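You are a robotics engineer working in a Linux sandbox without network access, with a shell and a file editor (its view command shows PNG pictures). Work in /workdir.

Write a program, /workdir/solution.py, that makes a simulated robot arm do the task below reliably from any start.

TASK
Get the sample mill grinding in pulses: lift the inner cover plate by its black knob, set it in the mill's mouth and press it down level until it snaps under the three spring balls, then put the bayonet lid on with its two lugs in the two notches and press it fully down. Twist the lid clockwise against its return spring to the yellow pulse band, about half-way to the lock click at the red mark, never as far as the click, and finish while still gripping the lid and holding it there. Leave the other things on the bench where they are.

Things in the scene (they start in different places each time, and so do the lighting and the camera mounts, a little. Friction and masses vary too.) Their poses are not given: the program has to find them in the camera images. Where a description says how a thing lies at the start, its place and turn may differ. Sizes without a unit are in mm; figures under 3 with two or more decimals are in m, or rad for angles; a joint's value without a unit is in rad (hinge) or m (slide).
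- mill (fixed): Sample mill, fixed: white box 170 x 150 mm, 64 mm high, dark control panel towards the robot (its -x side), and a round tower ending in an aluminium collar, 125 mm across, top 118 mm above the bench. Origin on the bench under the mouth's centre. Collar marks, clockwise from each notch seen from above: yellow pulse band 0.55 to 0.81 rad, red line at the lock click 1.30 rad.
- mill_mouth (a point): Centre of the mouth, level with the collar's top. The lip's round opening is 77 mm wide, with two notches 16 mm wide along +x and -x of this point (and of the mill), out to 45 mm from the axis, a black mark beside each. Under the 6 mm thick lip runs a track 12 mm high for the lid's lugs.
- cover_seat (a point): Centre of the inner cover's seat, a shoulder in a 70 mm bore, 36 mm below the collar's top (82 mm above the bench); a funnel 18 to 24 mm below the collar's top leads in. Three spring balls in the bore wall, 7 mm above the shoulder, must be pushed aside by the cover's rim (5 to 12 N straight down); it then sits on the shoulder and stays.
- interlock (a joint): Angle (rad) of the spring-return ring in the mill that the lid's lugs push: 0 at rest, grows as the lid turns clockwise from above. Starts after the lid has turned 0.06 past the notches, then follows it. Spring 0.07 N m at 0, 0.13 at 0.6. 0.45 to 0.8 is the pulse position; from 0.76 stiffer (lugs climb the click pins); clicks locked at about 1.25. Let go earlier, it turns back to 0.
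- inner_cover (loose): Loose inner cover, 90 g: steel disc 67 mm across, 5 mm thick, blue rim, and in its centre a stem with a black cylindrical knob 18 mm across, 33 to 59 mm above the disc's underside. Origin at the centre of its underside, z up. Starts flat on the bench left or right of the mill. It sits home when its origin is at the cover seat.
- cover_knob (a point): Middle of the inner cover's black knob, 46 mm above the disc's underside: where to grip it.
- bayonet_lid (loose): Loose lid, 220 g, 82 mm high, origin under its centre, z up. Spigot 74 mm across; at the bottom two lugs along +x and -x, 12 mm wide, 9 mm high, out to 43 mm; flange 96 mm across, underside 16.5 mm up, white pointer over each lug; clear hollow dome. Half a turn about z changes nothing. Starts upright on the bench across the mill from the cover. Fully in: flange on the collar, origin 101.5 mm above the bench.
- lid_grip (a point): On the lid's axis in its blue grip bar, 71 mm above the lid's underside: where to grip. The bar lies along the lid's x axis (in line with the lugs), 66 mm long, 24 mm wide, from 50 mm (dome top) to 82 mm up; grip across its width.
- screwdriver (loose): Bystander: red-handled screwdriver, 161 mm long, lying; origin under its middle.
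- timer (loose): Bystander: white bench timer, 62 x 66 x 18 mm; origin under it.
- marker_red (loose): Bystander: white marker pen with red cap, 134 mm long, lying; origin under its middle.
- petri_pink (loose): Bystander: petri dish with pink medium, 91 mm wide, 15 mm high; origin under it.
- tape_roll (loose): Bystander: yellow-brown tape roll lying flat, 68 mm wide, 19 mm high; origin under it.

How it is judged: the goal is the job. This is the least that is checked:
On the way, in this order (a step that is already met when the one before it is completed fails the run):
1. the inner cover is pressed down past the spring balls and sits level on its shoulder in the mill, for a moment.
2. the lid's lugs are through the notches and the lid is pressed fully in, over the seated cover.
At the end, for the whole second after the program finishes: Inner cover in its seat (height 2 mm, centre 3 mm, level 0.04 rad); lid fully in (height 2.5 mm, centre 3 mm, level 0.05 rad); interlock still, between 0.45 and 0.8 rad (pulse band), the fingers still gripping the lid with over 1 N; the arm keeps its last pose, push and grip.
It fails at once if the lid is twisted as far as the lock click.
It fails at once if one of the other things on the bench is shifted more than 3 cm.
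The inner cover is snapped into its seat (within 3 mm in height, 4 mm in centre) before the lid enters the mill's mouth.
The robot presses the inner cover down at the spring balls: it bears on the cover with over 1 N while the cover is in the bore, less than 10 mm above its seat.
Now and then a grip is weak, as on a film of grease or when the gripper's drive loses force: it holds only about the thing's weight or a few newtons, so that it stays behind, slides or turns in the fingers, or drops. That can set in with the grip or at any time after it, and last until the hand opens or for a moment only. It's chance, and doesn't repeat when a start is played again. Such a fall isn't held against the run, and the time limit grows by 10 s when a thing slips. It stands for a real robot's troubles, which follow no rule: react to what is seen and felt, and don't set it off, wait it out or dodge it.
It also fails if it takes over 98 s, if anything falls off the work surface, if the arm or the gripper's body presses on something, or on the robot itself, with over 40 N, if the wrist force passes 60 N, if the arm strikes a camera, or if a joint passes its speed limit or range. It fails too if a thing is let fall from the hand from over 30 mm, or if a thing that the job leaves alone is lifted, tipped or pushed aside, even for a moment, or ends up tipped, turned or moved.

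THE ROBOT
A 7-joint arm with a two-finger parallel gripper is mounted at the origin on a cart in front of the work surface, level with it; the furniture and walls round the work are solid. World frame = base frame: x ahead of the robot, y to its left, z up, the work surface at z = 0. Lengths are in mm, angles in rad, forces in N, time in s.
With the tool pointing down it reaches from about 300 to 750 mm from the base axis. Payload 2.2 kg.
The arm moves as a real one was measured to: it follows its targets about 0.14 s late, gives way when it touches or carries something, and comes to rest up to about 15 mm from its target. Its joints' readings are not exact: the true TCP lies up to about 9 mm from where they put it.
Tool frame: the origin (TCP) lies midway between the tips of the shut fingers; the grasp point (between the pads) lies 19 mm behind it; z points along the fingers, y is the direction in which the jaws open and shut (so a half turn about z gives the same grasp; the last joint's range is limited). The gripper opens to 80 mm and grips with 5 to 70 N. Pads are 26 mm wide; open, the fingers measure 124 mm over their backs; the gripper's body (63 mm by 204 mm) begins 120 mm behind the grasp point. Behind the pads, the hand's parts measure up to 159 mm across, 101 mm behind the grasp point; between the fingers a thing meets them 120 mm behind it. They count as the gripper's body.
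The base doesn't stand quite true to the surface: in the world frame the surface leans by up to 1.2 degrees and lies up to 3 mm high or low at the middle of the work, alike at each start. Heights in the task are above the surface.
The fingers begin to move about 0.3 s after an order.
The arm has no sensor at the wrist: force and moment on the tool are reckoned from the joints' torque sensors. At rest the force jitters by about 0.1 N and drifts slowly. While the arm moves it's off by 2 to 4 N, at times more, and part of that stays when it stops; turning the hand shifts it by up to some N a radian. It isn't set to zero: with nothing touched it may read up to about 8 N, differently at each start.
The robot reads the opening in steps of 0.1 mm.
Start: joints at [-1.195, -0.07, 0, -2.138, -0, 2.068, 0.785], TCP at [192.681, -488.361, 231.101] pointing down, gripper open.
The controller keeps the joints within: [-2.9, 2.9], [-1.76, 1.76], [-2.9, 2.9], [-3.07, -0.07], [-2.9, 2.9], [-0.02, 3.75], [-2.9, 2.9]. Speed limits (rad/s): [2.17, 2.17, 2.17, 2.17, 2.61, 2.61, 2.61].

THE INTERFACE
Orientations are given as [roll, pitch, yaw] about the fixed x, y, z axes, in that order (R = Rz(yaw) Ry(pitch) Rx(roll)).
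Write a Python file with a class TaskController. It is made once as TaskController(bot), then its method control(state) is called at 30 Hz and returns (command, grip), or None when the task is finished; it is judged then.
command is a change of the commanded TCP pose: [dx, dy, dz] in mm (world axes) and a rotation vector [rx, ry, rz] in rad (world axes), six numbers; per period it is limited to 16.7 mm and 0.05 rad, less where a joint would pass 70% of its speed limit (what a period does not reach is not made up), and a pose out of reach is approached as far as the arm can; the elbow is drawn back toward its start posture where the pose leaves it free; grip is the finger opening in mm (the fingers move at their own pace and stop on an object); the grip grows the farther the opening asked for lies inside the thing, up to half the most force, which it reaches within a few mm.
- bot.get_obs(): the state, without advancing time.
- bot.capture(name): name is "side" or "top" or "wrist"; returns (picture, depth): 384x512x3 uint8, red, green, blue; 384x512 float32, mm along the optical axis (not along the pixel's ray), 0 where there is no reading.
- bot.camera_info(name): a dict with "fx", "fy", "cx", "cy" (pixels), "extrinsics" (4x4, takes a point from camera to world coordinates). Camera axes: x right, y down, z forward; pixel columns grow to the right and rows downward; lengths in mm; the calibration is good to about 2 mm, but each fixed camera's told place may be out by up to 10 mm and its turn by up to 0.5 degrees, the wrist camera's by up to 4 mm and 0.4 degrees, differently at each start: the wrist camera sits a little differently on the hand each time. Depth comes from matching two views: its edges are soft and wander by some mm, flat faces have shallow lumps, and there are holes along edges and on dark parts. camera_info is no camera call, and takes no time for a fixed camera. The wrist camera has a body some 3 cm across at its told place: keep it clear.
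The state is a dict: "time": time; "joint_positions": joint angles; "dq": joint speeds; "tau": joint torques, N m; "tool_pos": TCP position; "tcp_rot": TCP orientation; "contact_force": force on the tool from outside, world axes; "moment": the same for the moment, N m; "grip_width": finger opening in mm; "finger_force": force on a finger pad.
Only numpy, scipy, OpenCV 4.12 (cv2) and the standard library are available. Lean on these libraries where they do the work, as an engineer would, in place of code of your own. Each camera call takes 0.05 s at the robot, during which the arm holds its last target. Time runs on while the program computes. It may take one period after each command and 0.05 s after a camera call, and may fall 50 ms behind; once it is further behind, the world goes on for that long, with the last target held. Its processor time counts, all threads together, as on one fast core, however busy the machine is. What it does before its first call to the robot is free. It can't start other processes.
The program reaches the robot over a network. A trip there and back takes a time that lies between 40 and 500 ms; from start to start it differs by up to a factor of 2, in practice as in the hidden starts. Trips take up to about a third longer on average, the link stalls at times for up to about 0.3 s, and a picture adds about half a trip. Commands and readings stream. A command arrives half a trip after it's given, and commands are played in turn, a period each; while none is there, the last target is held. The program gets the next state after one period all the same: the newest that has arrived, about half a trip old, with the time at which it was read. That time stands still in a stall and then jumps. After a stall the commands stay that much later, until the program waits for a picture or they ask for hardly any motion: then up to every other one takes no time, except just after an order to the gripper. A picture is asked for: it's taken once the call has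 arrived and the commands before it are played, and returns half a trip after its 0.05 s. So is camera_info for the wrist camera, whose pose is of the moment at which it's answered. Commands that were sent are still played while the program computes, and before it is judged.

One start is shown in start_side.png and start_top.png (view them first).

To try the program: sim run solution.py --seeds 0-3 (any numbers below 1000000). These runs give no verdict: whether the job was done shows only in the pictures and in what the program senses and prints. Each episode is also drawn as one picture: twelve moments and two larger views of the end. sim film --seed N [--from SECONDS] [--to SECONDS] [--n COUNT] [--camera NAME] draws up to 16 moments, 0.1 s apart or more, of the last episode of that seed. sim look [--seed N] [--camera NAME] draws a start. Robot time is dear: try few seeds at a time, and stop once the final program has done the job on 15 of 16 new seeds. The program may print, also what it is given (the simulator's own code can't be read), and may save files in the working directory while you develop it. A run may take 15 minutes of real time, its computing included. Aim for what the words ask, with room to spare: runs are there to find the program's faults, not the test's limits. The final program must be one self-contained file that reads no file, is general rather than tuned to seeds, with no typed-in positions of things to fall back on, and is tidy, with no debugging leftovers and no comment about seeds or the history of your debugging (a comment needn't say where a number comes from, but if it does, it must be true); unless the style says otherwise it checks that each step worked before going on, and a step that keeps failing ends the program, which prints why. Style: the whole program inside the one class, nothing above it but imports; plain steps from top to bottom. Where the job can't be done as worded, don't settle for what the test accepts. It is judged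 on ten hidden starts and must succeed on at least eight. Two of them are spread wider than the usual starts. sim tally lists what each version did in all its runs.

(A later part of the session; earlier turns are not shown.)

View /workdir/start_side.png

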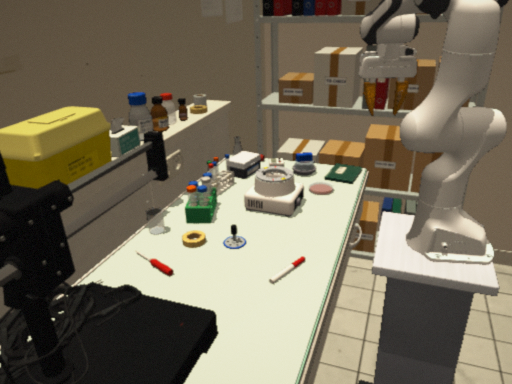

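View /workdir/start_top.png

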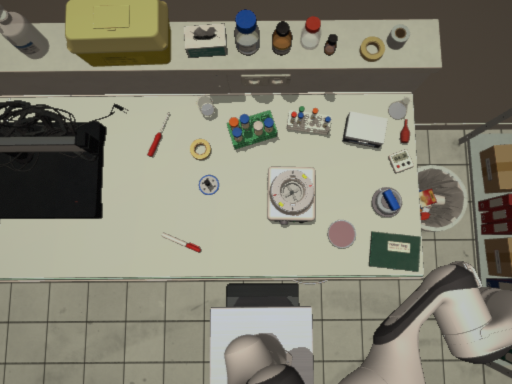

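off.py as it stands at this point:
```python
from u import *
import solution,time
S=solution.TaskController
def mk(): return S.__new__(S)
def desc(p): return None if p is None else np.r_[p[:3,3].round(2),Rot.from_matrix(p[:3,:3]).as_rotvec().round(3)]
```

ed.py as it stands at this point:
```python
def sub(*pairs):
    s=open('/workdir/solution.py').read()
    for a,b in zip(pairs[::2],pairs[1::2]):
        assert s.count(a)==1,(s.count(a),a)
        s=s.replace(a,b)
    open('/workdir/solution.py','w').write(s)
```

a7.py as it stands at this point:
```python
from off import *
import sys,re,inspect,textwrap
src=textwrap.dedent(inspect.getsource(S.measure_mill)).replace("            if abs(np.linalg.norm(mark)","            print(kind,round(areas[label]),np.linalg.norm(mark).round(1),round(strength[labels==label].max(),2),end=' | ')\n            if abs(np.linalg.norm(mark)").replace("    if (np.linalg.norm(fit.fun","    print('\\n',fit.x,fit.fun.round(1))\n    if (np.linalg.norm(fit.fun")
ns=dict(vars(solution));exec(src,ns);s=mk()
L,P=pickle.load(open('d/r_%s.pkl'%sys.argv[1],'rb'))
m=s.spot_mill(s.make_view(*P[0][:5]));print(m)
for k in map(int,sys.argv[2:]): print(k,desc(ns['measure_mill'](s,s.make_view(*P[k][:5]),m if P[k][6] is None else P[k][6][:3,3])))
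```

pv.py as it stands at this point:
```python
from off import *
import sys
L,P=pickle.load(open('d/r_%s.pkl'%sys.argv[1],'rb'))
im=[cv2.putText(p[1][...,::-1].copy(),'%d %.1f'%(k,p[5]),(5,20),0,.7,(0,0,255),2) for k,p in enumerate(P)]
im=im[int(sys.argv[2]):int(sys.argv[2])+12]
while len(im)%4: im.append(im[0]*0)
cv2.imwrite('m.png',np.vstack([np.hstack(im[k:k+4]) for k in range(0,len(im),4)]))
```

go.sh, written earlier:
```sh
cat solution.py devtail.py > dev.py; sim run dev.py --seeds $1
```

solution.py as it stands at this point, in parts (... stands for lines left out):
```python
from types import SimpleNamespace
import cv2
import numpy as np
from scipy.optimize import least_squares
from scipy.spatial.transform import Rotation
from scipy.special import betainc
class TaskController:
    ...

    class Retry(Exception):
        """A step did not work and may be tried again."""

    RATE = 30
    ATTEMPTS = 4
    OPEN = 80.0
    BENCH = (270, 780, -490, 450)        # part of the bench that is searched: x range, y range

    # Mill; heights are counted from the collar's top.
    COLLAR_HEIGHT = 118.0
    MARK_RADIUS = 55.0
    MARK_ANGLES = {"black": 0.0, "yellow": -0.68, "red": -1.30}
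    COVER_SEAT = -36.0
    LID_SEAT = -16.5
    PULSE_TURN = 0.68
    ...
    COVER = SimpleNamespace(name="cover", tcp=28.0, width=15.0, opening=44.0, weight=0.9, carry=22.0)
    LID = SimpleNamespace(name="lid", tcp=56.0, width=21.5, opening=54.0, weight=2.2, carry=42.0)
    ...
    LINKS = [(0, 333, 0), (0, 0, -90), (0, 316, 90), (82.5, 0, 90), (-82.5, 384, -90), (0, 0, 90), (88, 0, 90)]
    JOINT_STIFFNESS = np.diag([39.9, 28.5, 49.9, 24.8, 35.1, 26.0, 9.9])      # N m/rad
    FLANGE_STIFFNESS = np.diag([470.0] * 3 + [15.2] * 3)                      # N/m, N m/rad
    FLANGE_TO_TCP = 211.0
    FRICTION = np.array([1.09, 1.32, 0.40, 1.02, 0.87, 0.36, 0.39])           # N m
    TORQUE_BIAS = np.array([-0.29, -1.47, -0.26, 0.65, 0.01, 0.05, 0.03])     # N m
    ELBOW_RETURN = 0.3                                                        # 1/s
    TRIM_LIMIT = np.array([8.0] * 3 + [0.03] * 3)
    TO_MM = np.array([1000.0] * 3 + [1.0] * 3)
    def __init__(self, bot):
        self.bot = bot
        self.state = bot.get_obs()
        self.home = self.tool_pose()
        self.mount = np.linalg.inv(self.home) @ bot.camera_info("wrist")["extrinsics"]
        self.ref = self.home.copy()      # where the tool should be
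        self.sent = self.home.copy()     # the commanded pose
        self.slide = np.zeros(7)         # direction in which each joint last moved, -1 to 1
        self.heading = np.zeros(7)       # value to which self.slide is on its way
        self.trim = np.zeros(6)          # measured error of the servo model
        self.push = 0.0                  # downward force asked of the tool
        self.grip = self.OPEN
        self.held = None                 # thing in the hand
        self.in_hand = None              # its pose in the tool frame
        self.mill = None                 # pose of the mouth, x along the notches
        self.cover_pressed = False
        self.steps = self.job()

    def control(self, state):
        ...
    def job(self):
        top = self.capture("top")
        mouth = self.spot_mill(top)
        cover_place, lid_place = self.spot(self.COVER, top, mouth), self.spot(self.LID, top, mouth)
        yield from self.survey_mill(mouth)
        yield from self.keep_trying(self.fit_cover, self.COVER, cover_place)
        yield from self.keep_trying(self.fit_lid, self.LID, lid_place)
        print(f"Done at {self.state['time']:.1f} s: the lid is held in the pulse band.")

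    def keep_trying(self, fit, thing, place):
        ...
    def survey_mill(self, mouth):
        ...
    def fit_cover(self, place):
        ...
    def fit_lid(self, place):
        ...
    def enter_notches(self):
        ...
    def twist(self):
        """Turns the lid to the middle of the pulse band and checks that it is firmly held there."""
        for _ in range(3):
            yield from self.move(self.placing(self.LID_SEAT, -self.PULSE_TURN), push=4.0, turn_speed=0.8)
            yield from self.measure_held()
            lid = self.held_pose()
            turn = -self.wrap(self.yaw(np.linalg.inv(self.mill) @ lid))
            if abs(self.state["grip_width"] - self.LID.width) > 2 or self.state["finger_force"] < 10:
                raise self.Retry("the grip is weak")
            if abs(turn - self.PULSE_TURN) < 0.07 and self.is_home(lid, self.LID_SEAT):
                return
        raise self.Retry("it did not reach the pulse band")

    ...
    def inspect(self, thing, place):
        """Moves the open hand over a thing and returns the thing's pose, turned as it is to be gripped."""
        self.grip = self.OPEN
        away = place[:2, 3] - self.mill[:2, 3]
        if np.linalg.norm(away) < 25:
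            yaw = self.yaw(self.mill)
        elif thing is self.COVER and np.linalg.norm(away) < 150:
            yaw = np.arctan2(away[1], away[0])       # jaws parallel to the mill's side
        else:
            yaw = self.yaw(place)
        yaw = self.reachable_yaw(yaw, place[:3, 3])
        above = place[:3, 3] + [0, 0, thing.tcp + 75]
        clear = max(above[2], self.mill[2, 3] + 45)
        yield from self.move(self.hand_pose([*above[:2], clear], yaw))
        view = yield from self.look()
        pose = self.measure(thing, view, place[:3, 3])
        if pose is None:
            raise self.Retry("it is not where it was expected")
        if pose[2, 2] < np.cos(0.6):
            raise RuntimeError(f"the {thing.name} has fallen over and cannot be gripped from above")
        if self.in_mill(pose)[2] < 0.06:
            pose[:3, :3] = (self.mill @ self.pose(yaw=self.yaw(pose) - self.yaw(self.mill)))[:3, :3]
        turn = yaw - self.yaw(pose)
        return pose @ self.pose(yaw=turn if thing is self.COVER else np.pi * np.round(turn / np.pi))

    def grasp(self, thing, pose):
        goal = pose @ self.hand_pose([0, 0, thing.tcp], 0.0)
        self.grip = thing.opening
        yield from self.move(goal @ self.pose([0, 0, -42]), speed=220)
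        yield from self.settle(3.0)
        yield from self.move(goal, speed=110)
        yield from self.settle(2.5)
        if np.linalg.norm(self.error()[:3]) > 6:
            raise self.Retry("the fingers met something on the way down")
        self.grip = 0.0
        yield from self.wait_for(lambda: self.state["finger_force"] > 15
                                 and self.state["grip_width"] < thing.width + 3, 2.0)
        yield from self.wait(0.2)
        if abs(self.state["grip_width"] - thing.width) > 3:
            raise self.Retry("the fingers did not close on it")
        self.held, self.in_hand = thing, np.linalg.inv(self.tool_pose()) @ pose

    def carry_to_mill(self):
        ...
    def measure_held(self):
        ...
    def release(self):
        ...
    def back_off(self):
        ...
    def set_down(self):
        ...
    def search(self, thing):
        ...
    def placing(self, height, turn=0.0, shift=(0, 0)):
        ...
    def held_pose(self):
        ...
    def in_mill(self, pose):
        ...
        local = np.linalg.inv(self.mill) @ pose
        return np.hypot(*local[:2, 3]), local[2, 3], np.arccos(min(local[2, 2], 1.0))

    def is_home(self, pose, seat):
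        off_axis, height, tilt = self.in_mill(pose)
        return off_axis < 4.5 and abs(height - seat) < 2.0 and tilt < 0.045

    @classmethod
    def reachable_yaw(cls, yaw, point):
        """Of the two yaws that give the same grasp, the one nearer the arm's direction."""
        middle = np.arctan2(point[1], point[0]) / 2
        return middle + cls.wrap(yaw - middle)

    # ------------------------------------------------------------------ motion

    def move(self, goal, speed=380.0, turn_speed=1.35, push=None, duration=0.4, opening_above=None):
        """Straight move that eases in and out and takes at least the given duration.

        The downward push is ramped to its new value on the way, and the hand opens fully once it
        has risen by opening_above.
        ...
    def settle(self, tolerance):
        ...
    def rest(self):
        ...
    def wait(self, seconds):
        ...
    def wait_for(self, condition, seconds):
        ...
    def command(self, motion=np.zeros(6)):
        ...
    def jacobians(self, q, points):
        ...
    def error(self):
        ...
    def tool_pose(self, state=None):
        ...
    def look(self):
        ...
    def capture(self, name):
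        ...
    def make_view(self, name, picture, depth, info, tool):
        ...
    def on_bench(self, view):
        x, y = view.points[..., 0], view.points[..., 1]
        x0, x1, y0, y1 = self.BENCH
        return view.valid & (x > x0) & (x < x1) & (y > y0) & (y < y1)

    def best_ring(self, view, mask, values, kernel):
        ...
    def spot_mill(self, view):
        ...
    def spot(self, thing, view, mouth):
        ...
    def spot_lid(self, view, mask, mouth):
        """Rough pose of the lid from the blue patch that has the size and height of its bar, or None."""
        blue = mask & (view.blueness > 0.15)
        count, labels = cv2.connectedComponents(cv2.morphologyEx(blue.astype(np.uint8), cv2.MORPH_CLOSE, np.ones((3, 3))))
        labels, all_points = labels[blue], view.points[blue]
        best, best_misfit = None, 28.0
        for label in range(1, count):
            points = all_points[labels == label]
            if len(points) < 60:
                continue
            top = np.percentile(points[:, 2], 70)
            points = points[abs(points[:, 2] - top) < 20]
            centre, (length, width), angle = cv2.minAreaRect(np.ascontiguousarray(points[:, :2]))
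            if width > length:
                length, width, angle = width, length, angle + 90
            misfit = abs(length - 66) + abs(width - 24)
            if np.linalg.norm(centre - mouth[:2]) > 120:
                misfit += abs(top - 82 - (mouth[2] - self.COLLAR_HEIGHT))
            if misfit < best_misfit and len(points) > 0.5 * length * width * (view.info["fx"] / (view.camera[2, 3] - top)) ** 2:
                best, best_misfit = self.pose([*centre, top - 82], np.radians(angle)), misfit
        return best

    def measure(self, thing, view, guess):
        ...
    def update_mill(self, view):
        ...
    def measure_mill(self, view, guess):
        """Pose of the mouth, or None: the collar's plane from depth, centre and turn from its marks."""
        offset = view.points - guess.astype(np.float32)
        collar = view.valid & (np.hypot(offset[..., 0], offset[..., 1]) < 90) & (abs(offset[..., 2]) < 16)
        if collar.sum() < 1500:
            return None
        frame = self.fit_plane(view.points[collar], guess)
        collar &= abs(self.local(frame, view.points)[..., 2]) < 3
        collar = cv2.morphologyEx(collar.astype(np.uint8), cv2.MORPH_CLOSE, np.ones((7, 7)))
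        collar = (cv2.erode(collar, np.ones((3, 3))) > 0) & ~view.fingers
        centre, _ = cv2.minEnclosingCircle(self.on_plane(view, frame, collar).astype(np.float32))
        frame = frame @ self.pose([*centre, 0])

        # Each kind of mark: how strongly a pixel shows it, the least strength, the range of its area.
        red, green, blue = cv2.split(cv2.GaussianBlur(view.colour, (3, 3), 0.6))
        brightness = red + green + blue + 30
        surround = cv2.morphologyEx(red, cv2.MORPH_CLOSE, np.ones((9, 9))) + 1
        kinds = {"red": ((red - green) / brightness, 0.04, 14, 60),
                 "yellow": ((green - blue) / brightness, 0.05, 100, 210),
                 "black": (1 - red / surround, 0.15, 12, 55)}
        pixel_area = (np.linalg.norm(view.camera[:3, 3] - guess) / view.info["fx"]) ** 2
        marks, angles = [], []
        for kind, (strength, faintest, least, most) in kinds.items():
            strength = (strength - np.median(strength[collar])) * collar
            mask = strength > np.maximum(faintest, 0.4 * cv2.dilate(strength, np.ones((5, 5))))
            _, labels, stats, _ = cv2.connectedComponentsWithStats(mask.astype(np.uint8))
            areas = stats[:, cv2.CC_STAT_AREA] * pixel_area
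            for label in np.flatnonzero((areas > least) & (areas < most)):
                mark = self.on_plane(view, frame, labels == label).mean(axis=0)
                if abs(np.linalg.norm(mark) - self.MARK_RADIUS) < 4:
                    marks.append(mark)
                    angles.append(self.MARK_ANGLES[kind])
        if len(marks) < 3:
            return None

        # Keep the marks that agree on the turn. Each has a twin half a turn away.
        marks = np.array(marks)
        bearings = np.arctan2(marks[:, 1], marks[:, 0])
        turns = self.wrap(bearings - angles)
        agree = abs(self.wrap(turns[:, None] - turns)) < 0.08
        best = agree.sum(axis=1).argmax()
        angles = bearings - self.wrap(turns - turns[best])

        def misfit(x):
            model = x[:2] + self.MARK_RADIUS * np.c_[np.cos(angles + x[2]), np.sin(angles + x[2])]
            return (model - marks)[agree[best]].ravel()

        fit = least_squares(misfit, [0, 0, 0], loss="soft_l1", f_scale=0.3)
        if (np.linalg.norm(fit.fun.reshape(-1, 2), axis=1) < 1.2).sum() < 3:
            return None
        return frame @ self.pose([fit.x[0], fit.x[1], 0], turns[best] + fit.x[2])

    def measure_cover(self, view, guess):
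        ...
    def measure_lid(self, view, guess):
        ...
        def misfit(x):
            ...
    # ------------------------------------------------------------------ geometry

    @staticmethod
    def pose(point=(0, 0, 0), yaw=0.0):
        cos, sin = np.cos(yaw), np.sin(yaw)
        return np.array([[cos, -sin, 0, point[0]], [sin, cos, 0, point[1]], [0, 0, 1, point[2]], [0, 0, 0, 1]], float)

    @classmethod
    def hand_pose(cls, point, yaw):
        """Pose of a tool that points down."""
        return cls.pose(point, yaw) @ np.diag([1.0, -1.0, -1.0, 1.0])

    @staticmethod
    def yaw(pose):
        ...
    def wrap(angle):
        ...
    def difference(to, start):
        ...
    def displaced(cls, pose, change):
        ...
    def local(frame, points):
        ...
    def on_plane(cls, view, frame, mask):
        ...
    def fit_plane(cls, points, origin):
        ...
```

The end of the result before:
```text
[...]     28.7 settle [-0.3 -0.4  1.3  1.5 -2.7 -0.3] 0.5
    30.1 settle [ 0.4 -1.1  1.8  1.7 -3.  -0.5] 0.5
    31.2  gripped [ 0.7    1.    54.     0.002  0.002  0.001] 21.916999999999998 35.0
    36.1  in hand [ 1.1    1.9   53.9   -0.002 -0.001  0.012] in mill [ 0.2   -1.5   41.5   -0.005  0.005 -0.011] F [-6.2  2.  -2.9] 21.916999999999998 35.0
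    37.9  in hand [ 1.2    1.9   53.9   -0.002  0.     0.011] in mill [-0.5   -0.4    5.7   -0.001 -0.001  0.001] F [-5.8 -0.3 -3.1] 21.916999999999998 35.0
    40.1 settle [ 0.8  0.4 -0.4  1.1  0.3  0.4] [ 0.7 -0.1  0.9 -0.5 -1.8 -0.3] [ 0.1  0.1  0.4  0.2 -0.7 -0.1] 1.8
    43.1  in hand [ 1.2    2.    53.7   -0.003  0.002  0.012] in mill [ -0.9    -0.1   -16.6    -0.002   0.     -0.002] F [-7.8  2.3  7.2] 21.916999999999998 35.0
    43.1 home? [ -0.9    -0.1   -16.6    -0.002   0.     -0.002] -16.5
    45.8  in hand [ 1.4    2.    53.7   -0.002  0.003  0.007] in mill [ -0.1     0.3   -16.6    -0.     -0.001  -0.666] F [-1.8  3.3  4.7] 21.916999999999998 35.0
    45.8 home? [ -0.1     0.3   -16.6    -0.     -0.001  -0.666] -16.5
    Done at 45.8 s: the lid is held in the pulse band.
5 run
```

```bash
cd /workdir; python3 - <<'E'
from off import *
import glob
L,P=pickle.load(open('d/r_3011_177.pkl','rb'));p=P[0];W=cloud(p[2],p[3])[p[2]>0]
print('    ',*['%4d'%y for y in range(600,-600,-50)])
for x in range(900,230,-30):
  print('%4d'%x,*['%4d'%(np.percentile(W[k,2],97) if (k:=(abs(W[:,0]-x)<15)&(abs(W[:,1]-y)<25)).sum()>3 else -1) for y in range(600,-600,-50)])
E
for s in 11 12 13 14 15 16 17 18 19 20 21 22; do sim look --seed $s --camera top; done >l.txt; python3 -c "
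import cv2,numpy as np
im=[cv2.imread(l.split()[1])[60:300,60:460] for l in open('l.txt')]
cv2.imwrite('m.png',np.vstack([np.hstack(im[k:k+4]) for k in (0,4,8)]))"
```

View /workdir/m.png

```text
      600  550  500  450  400  350  300  250  200  150  100   50    0  -50 -100 -150 -200 -250 -300 -350 -400 -450 -500 -550
 900  409  289  397  404  408  411  405  402  315  335  323  396  394  362  354  359  323  259  270  303  302  258  259  223
 870  390  265  396  403  409  409  404  402  311  311  308  392  389  360  334  312  328  256  272  272  298  259  261  225
 840  246  246  368  401  401  401  400  393  250  248  251  251  252  253  252  254  256  256  265  259  254  256  259  -29
 810    5  221  240   16  243    8    8  237   60   53   10   13   12   33   13  236   15   15   14   16   17   97   84   -1
 780   14    9   20   12    7    6   13    9   43   52   18   35   46   48   14   89   47   20   47   37   18   97   76   -1
 750  115   54   25    6    8    9   11    8    9   12   63  120   60   80  107  119  100   59   77   79   74   36   25   -1
 720  129   70   62    4    7    6   15    7    9   12  124  123  117  121  108  114  120   55   78   80   82   37   42   -1
 690  128  112   63    7    7   13   20    9   10    9  112  124  120  108   12   14   16   21   76   80   80   42   42   -1
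 660  157  155   83    6    5   20   22    9   16   44   46  115   14   10   13   14   11   12   70   78   78   16   16  -24
 630   94  157  126    7    5   15    7    9   16   58    9   10   11   12   10   11   12   13   16   14   13   14   14  -19
 600  386  390  387  395  404   17   22    8   10   14   11    9   49   69   51   56   14   11   17   12   28   30   16   -6
 570  389  391  390  405  407   23   20    7    6    8    9    8   65  123  124   82   10   14   14   13   23   30   20  -21
 540   66   66   62    4    8   18   23    7    7    7    8    9  102  125  125  123   11   12   12   14   16   22   11   -1
 510   67   66   60    4    4    4    6    9    7    8    9   11  119  123  118  125    9   10   14   15   72   81   15   -1
 480   66   66   64    5    3    4    4    5    7    7    7    9  116  126  128  124   13    9   12   14   90   90   24   -1
 450   64   64   65    5    4    5    3    6   10    4    6    4   68  128  125   89   14   12   13   14   90   80   14   -1
 420   59   59   50    5    1    4    2    3    7    7    5    5   54   65   70   67   10    9   13   14   33   29   14  -29
 390    0    2    4    3    2    4    5    5    7    6    6   10   10   10    9    9    6   22   24   17   22   16   11  -92
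 360    2    0    0    2    2    8    7    4    6    8    9    9    8    9    8   12    9   28   28   22   26   28   22   -1
 330    0    0    5    5    2   13   13   15    5    8    6    6    7    7    8    9   12   28   24   22   24   26   25   -1
 300    3    2    1    3    4    3    3    9    8    7    2    2    6    8    8   13   11   23   24  547  551  445   24  -32
 270    0    1    0    1    2    4    5    4    7    3    7    6    3    7   10   12    8    9    9  596  595  506  149  -32
 240   -3   -1    0    2    1    3    3    2    2    3    6    4    3    3    8    6    5    7  617  606  595  611  596  430
```

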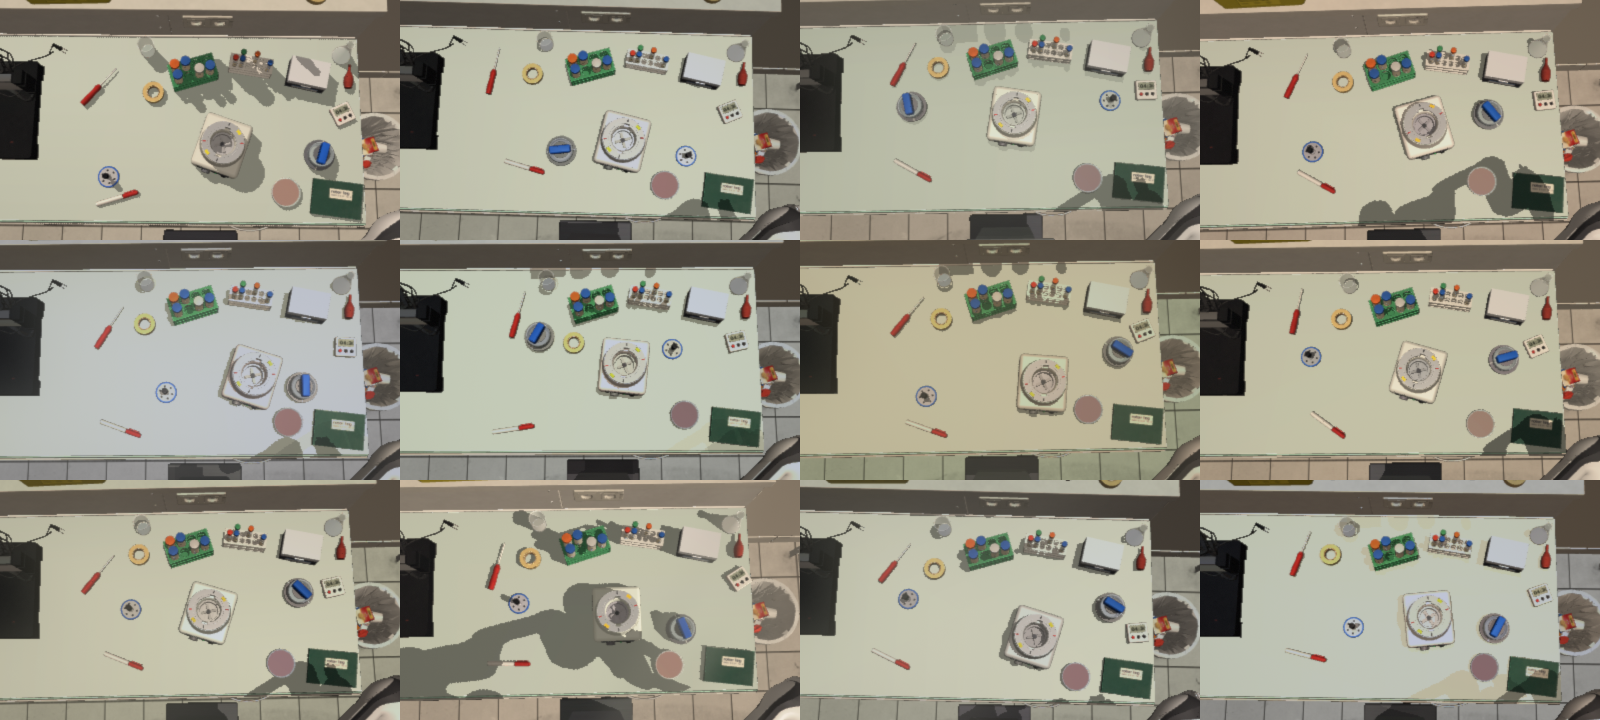

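```bash
cd /workdir; python3 - <<'E'
from off import *
D=pickle.load(open('d/p0.pkl','rb'))
for n in ('top','side'):
  i,d,c,s=D[n];W=cloud(d,c)[d>0];W=W[(W[:,0]>350)&(W[:,0]<760)&(W[:,1]>300)]
  for z in range(40,460,40):
    k=W[(abs(W[:,2]-z)<20)]
    if len(k)>5:
      y=np.percentile(k[:,1],.5);e=k[k[:,1]<y+30];print(n,z,len(k),round(y),e[:,0].min().round(),e[:,0].max().round())
cv2.imwrite('m.png',np.hstack([cv2.resize((255*(D['side'][0][100:384,0:260,::-1]/255)**.5).astype('u1'),(780,852)),cv2.resize((255*(D['top'][0][60:273,0:195,::-1]/255)**.5).astype('u1'),(780,852))]))
E
```

View /workdir/m.png

```text
top 40 809 302 473.0 690.0
top 80 5728 509 445.0 742.0
top 120 837 542 618.0 711.0
top 160 64 534 680.0 690.0
top 200 10 504 668.0 674.0
top 280 33 419 612.0 625.0
top 320 358 410 580.0 624.0
top 360 302 410 578.0 617.0
top 400 535 411 577.0 616.0
side 40 9120 303 460.0 496.0
side 80 2857 515 599.0 721.0
side 120 1084 590 669.0 738.0
side 160 429 680 609.0 702.0
side 200 473 446 717.0 757.0
side 240 421 345 653.0 710.0
side 280 1113 362 594.0 682.0
side 320 2510 396 570.0 746.0
side 360 2281 397 570.0 688.0
side 400 1715 409 567.0 619.0
```

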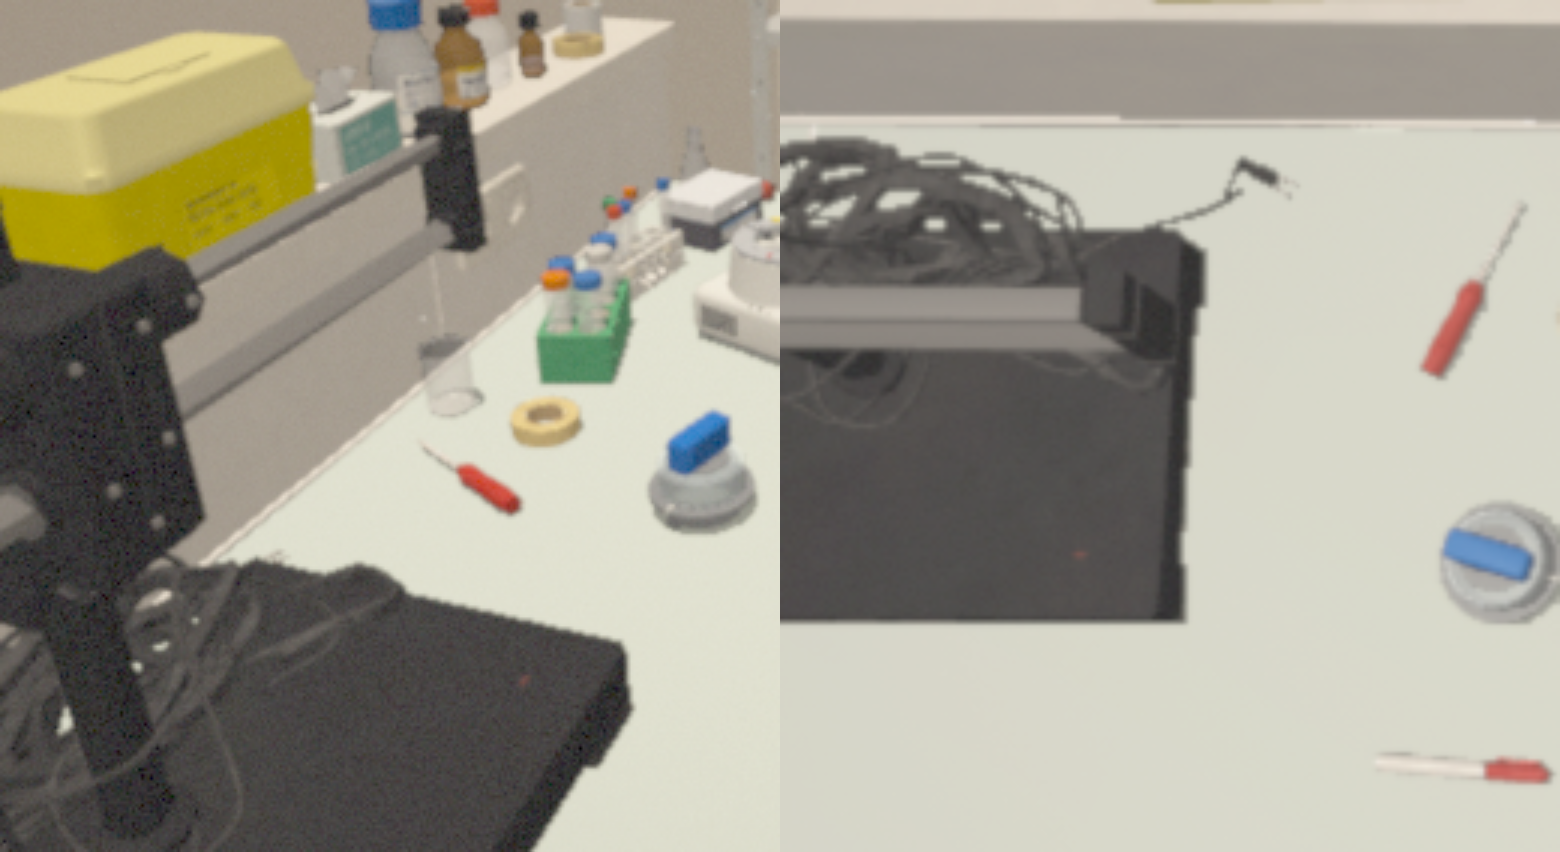

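```bash
cd /workdir; python3 - <<'E'
from ed import sub
s=open('solution.py').read()
a=s.index('        away = place[:2, 3]');b=s.index('        above = place[:3, 3] +')
a2=s.index('    @classmethod\n    def reachable_yaw');b2=s.index('    # ------------------------------------------------------------------ motion')
sub(s[a:b],'        yaw = self.choose_yaw(thing, place)\n',
s[a2:b2],'''    def choose_yaw(self, thing, place):
        """Hand yaw for gripping a thing: little turning, and room between the hand and tall things."""
        point = place[:2, 3]
        away = point - self.mill[:2, 3]
        if np.linalg.norm(away) < 10 and thing is self.COVER:
            return self.yaw(self.mill)
        if thing is self.LID:
            yaws = self.yaw(place) + np.pi * np.arange(-2, 3)
        elif np.linalg.norm(away) < 150:     # jaws parallel to the mill's side
            yaws = np.arctan2(away[1], away[0]) + np.pi * np.arange(-2, 3)
        else:
            yaws = self.yaw(self.mill) + 0.25 * np.arange(-8, 9)
        yaws = yaws[abs(yaws - np.arctan2(point[1], point[0]) - 0.785) < 2.7]    # range of the last joint

        def cost(yaw):
            outermost = np.array([[0, 85, 0], [0, -85, 0], self.mount[:3, 3]])   # the body's ends, the camera
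            outermost = point + (outermost @ self.hand_pose([0, 0, 0], yaw)[:3, :3].T)[:, :2]
            room = np.linalg.norm(self.tall_things[:, None] - outermost, axis=2).min(initial=60.0)
            return abs(yaw - self.yaw(self.mill)) + 0.1 * (60 - room)

        return min(yaws, key=cost)

''',
'''        mouth = self.spot_mill(top)
''','''        mouth = self.spot_mill(top)
        self.tall_things = top.points[top.valid & (top.points[..., 2] > mouth[2] + 80) & (top.points[..., 0] > 400)][::4, :2]
''',
'''        self.cover_pressed = False
''','''        self.tall_things = None          # xy of points on what the hand's body could strike
        self.cover_pressed = False
''',
'(270, 780, -490, 450)','(270, 780, -520, 450)',
'''        x, y = view.points[..., 0], view.points[..., 1]
''','''        x, y, z = cv2.split(view.points)
''','(y > y0) & (y < y1)','(y > y0) & (y < y1) & (z > -40)',
'self.placing(self.LID_SEAT, -self.PULSE_TURN)','self.placing(self.LID_SEAT, -self.PULSE_TURN - 0.02)',
'''            raise self.Retry("the fingers did not close on it")
        self.held''','''            raise self.Retry("the fingers did not close on it")
        if self.state["finger_force"] < 15:
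            raise self.Retry("the grip is weak")
        self.held''')
E
sh go.sh 11-20 > o.txt; grep -E "^seed.*ran|fail|peaks|key|cover:|lid:|Done|Giving|None|Error" o.txt
```

```text
seed 11: ran (45.13 s, 0.31 s of it while the program computed)
  peaks (forces smoothed over 0.04 s; joint_speed as a share of its limit): {'wrist_N': 16.11, 'joint_speed': 0.32}
    key 2940_17
    Done at 43.6 s: the lid is held in the pulse band.
seed 12: ran (43.08 s, 0.28 s of it while the program computed)
  peaks (forces smoothed over 0.04 s; joint_speed as a share of its limit): {'wrist_N': 18.07, 'joint_speed': 0.54}
    key 2976_72
    Done at 41.6 s: the lid is held in the pulse band.
seed 13: ran (44.37 s, 0.28 s of it while the program computed)
  peaks (forces smoothed over 0.04 s; joint_speed as a share of its limit): {'wrist_N': 16.22, 'joint_speed': 0.28}
    key 3189_127
    Done at 42.9 s: the lid is held in the pulse band.
seed 14: ran (45.5 s, 0.31 s of it while the program computed)
  peaks (forces smoothed over 0.04 s; joint_speed as a share of its limit): {'wrist_N': 18.23, 'joint_speed': 0.31}
    key 2945_9
    Done at 44.0 s: the lid is held in the pulse band.
seed 15: ran (42.5 s, 0.28 s of it while the program computed)
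  peaks (forces smoothed over 0.04 s; joint_speed as a share of its limit): {'wrist_N': 17.52, 'joint_speed': 0.29}
    key 3010_162
    Done at 41.1 s: the lid is held in the pulse band.
seed 16: ran (42.54 s, 0.18 s of it while the program computed)
  peaks (forces smoothed over 0.04 s; joint_speed as a share of its limit): {'wrist_N': 17.0, 'joint_speed': 0.29}
    key 2896_49
    Done at 41.0 s: the lid is held in the pulse band.
seed 17: ran (45.03 s, 0.23 s of it while the program computed)
  peaks (forces smoothed over 0.04 s; joint_speed as a share of its limit): {'wrist_N': 17.24, 'joint_speed': 0.54}
    key 3137_93
    Done at 43.5 s: the lid is held in the pulse band.
seed 18: ran (9.06 s, 0.08 s of it while the program computed)
  peaks (forces smoothed over 0.04 s; joint_speed as a share of its limit): {'wrist_N': 1.59, 'joint_speed': 0.22}
    key 2908_123
    4.5 mill None
    6.0 mill None
    7.6 mill None
    Giving up at 7.4 s: the marks on the mill's collar were not found
seed 19: ran (44.56 s, 0.28 s of it while the program computed)
  peaks (forces smoothed over 0.04 s; joint_speed as a share of its limit): {'wrist_N': 16.91, 'joint_speed': 0.51}
    key 3021_69
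    Done at 43.1 s: the lid is held in the pulse band.
seed 20: ran (45.44 s, 0.26 s of it while the program computed)
  peaks (forces smoothed over 0.04 s; joint_speed as a share of its limit): {'wrist_N': 16.86, 'joint_speed': 0.31}
    key 3253_64
    Done at 43.9 s: the lid is held in the pulse band.
```

```bash
cd /workdir; python3 a7.py 2908_123 1 2 3; python3 pv.py 2908_123 0; grep -E "home\?" o.txt
```

View /workdir/m.png

```text
[505.    -43.    100.644]
1 None
2 None
3 None
    23.4 home? [  0.     -0.4   -36.     -0.001   0.001   0.336] -36.0
    41.2 home? [ -0.5    -0.1   -16.5     0.     -0.001   0.002] -16.5
    43.6 home? [  0.7     1.9   -16.5    -0.      0.005  -0.683] -16.5
    21.3 home? [  0.1    -0.1   -36.     -0.      0.001   0.232] -36.0
    39.2 home? [ -1.5     0.5   -16.3    -0.001   0.002   0.   ] -16.5
    41.6 home? [ -1.2     0.5   -16.4    -0.      0.     -0.662] -16.5
    23.1 home? [  0.3    -0.6   -35.9     0.003   0.004   0.173] -36.0
    40.4 home? [ -1.1     0.1   -16.7    -0.001  -0.002   0.001] -16.5
    42.9 home? [ -2.1     0.8   -16.6    -0.003   0.003  -0.686] -16.5
    23.9 home? [ -0.4     0.1   -36.     -0.002   0.003  -0.247] -36.0
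    41.5 home? [ -1.2     0.5   -16.5    -0.      0.001   0.004] -16.5
    44.0 home? [  0.2     1.1   -16.5    -0.001   0.     -0.671] -16.5
    21.9 home? [ -0.2     0.2   -35.9    -0.001   0.002   0.325] -36.0
    38.7 home? [ -1.     -0.1   -16.6    -0.      0.001  -0.001] -16.5
    41.1 home? [  1.6     0.1   -16.5     0.004   0.     -0.689] -16.5
    21.8 home? [ -0.3    -0.7   -36.     -0.      0.001   0.114] -36.0
    38.6 home? [ -1.3     0.3   -16.2    -0.004   0.003  -0.001] -16.5
    41.0 home? [  0.9     1.5   -16.1     0.002   0.003  -0.676] -16.5
    22.9 home? [ -0.6     0.7   -35.8    -0.      0.004   0.102] -36.0
    41.1 home? [ -0.8    -0.    -16.9     0.001  -0.002  -0.001] -16.5
    43.5 home? [ -1.     -0.7   -16.9    -0.002  -0.     -0.677] -16.5
    22.5 home? [  0.3    -0.1   -35.8    -0.003   0.004   0.317] -36.0
    40.7 home? [ -0.5    -0.1   -16.8     0.001  -0.001  -0.001] -16.5
    43.1 home? [  0.5     0.5   -16.8    -0.003  -0.004  -0.686] -16.5
    23.0 home? [  0.1     0.3   -36.     -0.002   0.001  -0.012] -36.0
    41.3 home? [ -0.8    -0.2   -16.4    -0.001   0.001  -0.   ] -16.5
    43.9 home? [  0.7    -0.2   -16.4     0.002  -0.001  -0.691] -16.5
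```

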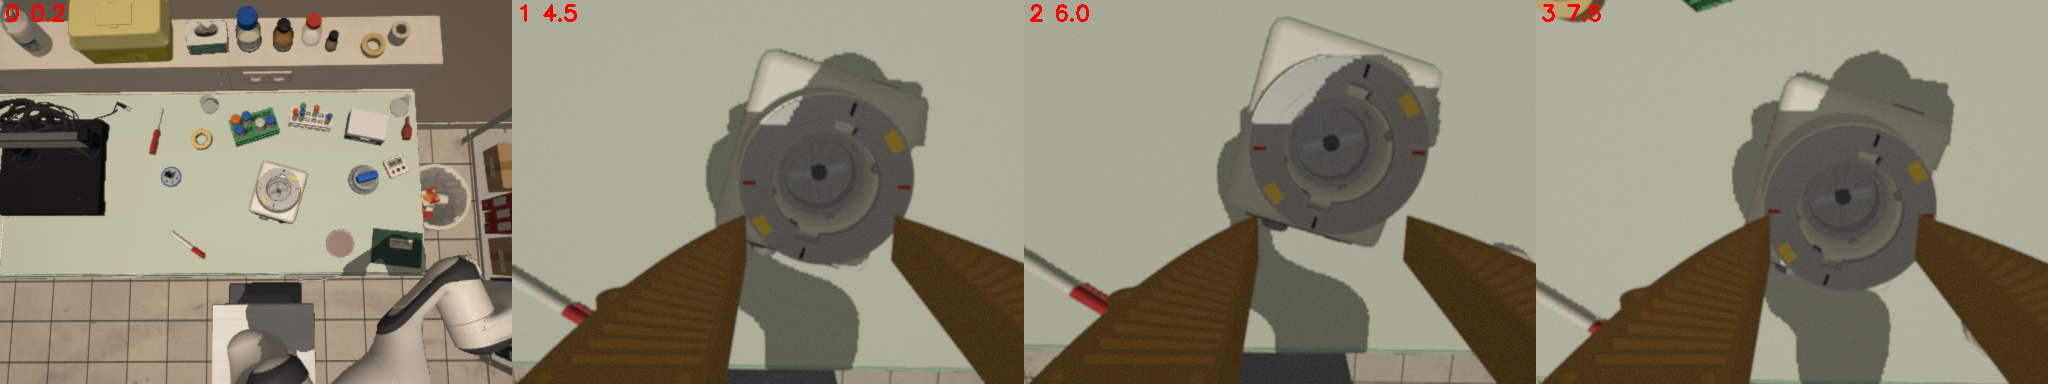

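```bash
cd /workdir; python3 - <<'E'
from ed import sub
sub('''        offset = view.points - guess.astype(np.float32)
        collar = view.valid & (np.hypot(offset[..., 0], offset[..., 1]) < 90) & (abs(offset[..., 2]) < 16)
        if collar.sum() < 1500:
            return None
        frame = self.fit_plane(view.points[collar], guess)
''','''        x, y, z = cv2.split(view.points - guess.astype(np.float32))
        tower = view.valid & (np.hypot(x, y) < 90) & (abs(z) < 45)
        if tower.sum() < 3000:
            return None
        counts, edges = np.histogram(z[tower], bins=30, range=(-45, 45))
        collar = tower & (abs(z - edges[counts.argmax()] - 1.5) < 8)
        frame = self.fit_plane(view.points[collar], guess)
''',
'''        yield from self.survey_mill(mouth)
''','''        yield from self.survey_mill(mouth)
        for place in (cover_place, lid_place):
            if place is not None:
                place[:3, 3] += self.mill[:3, 3] - mouth     # the top camera's error, as seen at the mill
''',
'misfit += abs(top - 82 - (mouth[2] - self.COLLAR_HEIGHT))','misfit += 2 * max(0, abs(top - 82 - (mouth[2] - self.COLLAR_HEIGHT)) - 15)')
E
cat > a9.py <<'E'
from off import *
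import glob,inspect,textwrap
class X(S):
  def __init__(s):pass
  def best_ring(s,*a):
    r=super().best_ring(*a);print('score %.3f'%r[1],end=' ');return r
ns=dict(vars(solution));exec(textwrap.dedent(inspect.getsource(S.spot_lid)).replace("        if misfit < best","        if misfit<45 and self.v:print('lid',round(misfit),round(len(points)/(length * width * (view.info['fx'] / (view.camera[2, 3] - top)) ** 2),2),end=' ')\n        if misfit < best"),ns);X.spot_lid=ns['spot_lid']
s=X()
for f in sorted(glob.glob('d/r_*')):
  L,P=pickle.load(open(f,'rb'));v=s.make_view(*P[0][:5]);m=s.spot_mill(v);s.v=0;c=s.spot(S.COVER,v,m);s.v=1;l=s.spot(S.LID,v,m)
  # runner-up for the cover
  v.valid&=np.linalg.norm(v.points[...,:2]-c[:2,3],axis=-1)>45;s.v=0;s.spot(S.COVER,v,m)
  M=s.measure_mill(s.make_view(*P[1][:5]),m)
  print(f[4:-4],None if M is None else (M[:3,3]-m).round(),c[:3,3].round(),l[:3,3].round())
E
python3 a9.py; grep -E "gripped|in hand" o.txt | cut -c1-66 | head -70
```

```text
score 0.997 score 0.127 lid 8 0.78 score 0.020 2896_49 [ 4. -0.  2.] [ 567. -241.    6.] [608. 194.  -0.]
score 0.997 score 0.128 lid 2 0.86 score 0.016 2908_123 [ -8. -15.  23.] [563. 309. -16.] [ 545. -320.  -20.]
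score 0.998 score 0.144 lid 7 0.92 score 0.011 2940_17 [ 8. -9.  1.] [369. 285.   1.] [ 442. -373.    2.]
score 0.997 score 0.136 lid 8 0.87 score 0.012 2945_9 [  1. -18.   5.] [461. 285.   1.] [ 568. -273.    2.]
score 0.999 score 0.117 lid 5 0.91 score 0.014 2951_0 [ 6. -6.  5.] [533. 155.  -2.] [ 503. -318.   -1.]
score 0.995 score 0.100 lid 4 0.96 score 0.015 2976_72 [  2. -13.   4.] [ 433. -285.    3.] [440. 118.   2.]
score 0.996 score 0.103 lid 5 1.0 score 0.008 3010_162 [ -1. -10.   6.] [439. 115.   2.] [ 451. -310.    2.]
score 0.998 score 0.104 lid 2 0.89 score 0.007 3011_177 [ 2. -6.  5.] [641. 165.   5.] [ 474. -424.    6.]
score 0.999 score 0.101 lid 5 1.05 score 0.014 3021_69 [ -6. -13.   8.] [527. 229.  -4.] [ 570. -316.   -1.]
score 0.995 score 0.134 lid 3 0.94 score 0.015 3062_65 [-6. -8. -4.] [ 461. -325.   11.] [593. 216.   8.]
score 0.998 score 0.103 lid 5 0.76 score 0.012 3137_93 [ 14. -12.  13.] [409. 239.  -6.] [ 537. -370.   -3.]
score 0.995 score 0.133 lid 1 0.96 score 0.014 3166_27 [  7. -16.   5.] [ 573. -347.    2.] [553. 219.  -2.]
score 0.998 score 0.109 lid 1 0.84 score 0.008 3189_127 [ -4. -15.   0.] [ 589. -345.    9.] [579. 290.   5.]
score 1.000 score 0.125 lid 5 0.88 score 0.009 3196_3 [11. -9. 14.] [ 505. -409.  -10.] [560. 128. -14.]
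score 0.997 score 0.117 lid 4 0.92 score 0.016 3210_67 [ 2.  1. -3.] [ 541. -431.   14.] [514. 129.   6.]
score 0.985 score 0.129 lid 1 0.94 score 0.014 3217_119 [-5. -5.  0.] [ 495. -217.    7.] [489. 261.   1.]
score 0.997 score 0.133 lid 8 0.86 score 0.014 3253_64 [ 6.  4. -3.] [531. 231.   5.] [ 437. -286.   11.]
    11.6  gripped [-1.1   -1.4   27.2   -0.001 -0.001 -0.001] 14.8
    16.5  in hand [-2.7    2.1   27.2    0.004 -0.002 -0.001] in m
    30.2  gripped [ 0.9    1.1   54.6    0.001  0.001  0.001] 22.0
    34.7  in hand [ 1.4    2.1   54.6   -0.003 -0.001  0.008] in m
    36.2  in hand [ 1.5    2.2   54.6   -0.003 -0.001  0.012] in m
    41.2  in hand [ 1.4    2.2   54.4   -0.003  0.     0.009] in m
    43.6  in hand [ 1.1    2.6   54.5   -0.009 -0.005  0.   ] in m
    10.6  gripped [ 1.4    1.    27.3    0.001  0.001  0.001] 14.8
    14.8  in hand [ 1.5    0.5   27.     0.003 -0.     0.001] in m
    27.9  gripped [-1.5   -0.2   55.7   -0.001 -0.001 -0.001] 21.8
    32.6  in hand [-2.7    0.2   55.6    0.002 -0.003  0.008] in m
    34.1  in hand [-2.8    0.2   55.5    0.002 -0.003  0.011] in m
    39.2  in hand [-1.8    0.3   49.3    0.001  0.004  0.012] in m
    41.6  in hand [-1.5    0.3   48.8    0.002  0.006 -0.016] in m
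    11.5  gripped [ 1.     1.2   25.9    0.004  0.003  0.002] 14.8
    16.1  in hand [ 0.3    3.1   26.1    0.001  0.003  0.002] in m
    30.5  gripped [-0.3   -0.3   53.8   -0.001  0.    -0.001] 22.0
    35.1  in hand [-2.     2.5   53.7    0.002  0.007  0.012] in m
    36.6  in hand [-2.     2.6   53.7    0.003  0.006  0.012] in m
    40.4  in hand [-1.9    2.5   53.6    0.001  0.009  0.012] in m
    42.9  in hand [-1.9    2.8   53.6    0.     0.009  0.006] in m
    11.7  gripped [ 0.4   -1.2   26.5    0.     0.    -0.001] 14.8
    16.7  in hand [-1.1    1.6   26.6    0.007  0.008 -0.001] in m
    30.4  gripped [ 0.4    0.7   54.1    0.001  0.003  0.   ] 21.9
    34.7  in hand [ 1.1    1.4   54.     0.002 -0.002  0.011] in m
    36.3  in hand [ 1.1    1.3   54.     0.002 -0.001  0.012] in m
    41.5  in hand [ 1.4    1.8   49.9   -0.002  0.002  0.007] in m
    44.0  in hand [ 1.5    1.7   49.9   -0.003  0.003 -0.013] in m
    10.9  gripped [-0.1   -1.3   29.3   -0.    -0.002 -0.001] 14.8
    15.4  in hand [-0.8   -3.    29.4    0.006  0.    -0.001] in m
    28.1  gripped [ 0.7    0.1   55.1    0.002  0.001  0.   ] 21.9
    32.0  in hand [ 1.8   -3.1   55.1    0.001 -0.002  0.018] in m
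    33.5  in hand [ 1.9   -3.    55.2    0.    -0.003  0.017] in m
    38.7  in hand [ 1.7   -3.1   55.     0.    -0.002  0.017] in m
    41.1  in hand [ 1.7   -3.2   55.     0.001 -0.006  0.013] in m
    11.0  gripped [ 0.9    0.4   26.4    0.002  0.001  0.   ] 14.8
    14.9  in hand [ 1.2    0.3   26.     0.001 -0.002  0.   ] in m
    28.6  gripped [-0.7   -0.1   53.9   -0.001 -0.    -0.   ] 22.0
    33.1  in hand [-1.6    0.    53.3    0.001 -0.002  0.018] in m
    34.6  in hand [-1.7    0.    53.3    0.002 -0.003  0.018] in m
    38.6  in hand [-1.8    0.2   53.1   -0.003 -0.005  0.018] in m
    41.0  in hand [-2.2    0.6   53.2   -0.005 -0.01   0.005] in m
    11.3  gripped [-0.3   -1.4   27.1   -0.    -0.001 -0.001] 14.8
    16.2  in hand [-1.9    0.1   27.4    0.003 -0.009 -0.001] in m
    29.7  gripped [-0.     0.9   53.8   -0.001  0.004  0.001] 21.9
    34.5  in hand [ 1.6    0.1   57.4    0.     0.019  0.014] in m
    36.0  in hand [ 1.7    0.2   57.4   -0.001  0.02   0.015] in m
    41.1  in hand [ 2.     0.1   57.3    0.     0.024  0.015] in m
    43.5  in hand [ 2.1   -0.2   57.3    0.004  0.026  0.004] in m
    11.5  gripped [-0.2   -1.2   26.4    0.    -0.    -0.001] 14.8
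    15.8  in hand [-2.5   -1.3   26.7    0.006  0.    -0.   ] in m
    29.4  gripped [ 0.3    0.5   54.     0.001  0.003  0.   ] 22.0
    34.3  in hand [ 0.5   -1.7   54.2    0.001  0.003  0.02 ] in m
    35.7  in hand [ 0.6   -1.7   54.2    0.003  0.003  0.021] in m
    40.7  in hand [ 0.8   -1.9   54.     0.004  0.005  0.021] in m
    43.1  in hand [ 1.    -1.6   54.1    0.001  0.009  0.015] in m
    11.5  gripped [ 0.1   -1.1   26.1    0.     0.    -0.001] 14.8
    16.1  in hand [-0.7    1.1   25.6    0.003  0.002 -0.001] in m
    29.9  gripped [ 0.6    0.9   55.2    0.001  0.001  0.001] 21.9
    34.5  in hand [ 2.1    1.    55.    -0.    -0.004  0.004] in m
    36.2  in hand [ 2.2    1.    55.    -0.    -0.002  0.004] in m
    41.3  in hand [ 2.2    1.    54.8   -0.001 -0.002  0.004] in m
    43.9  in hand [ 2.3    1.    54.8    0.001 -0.002  0.003] in m
```

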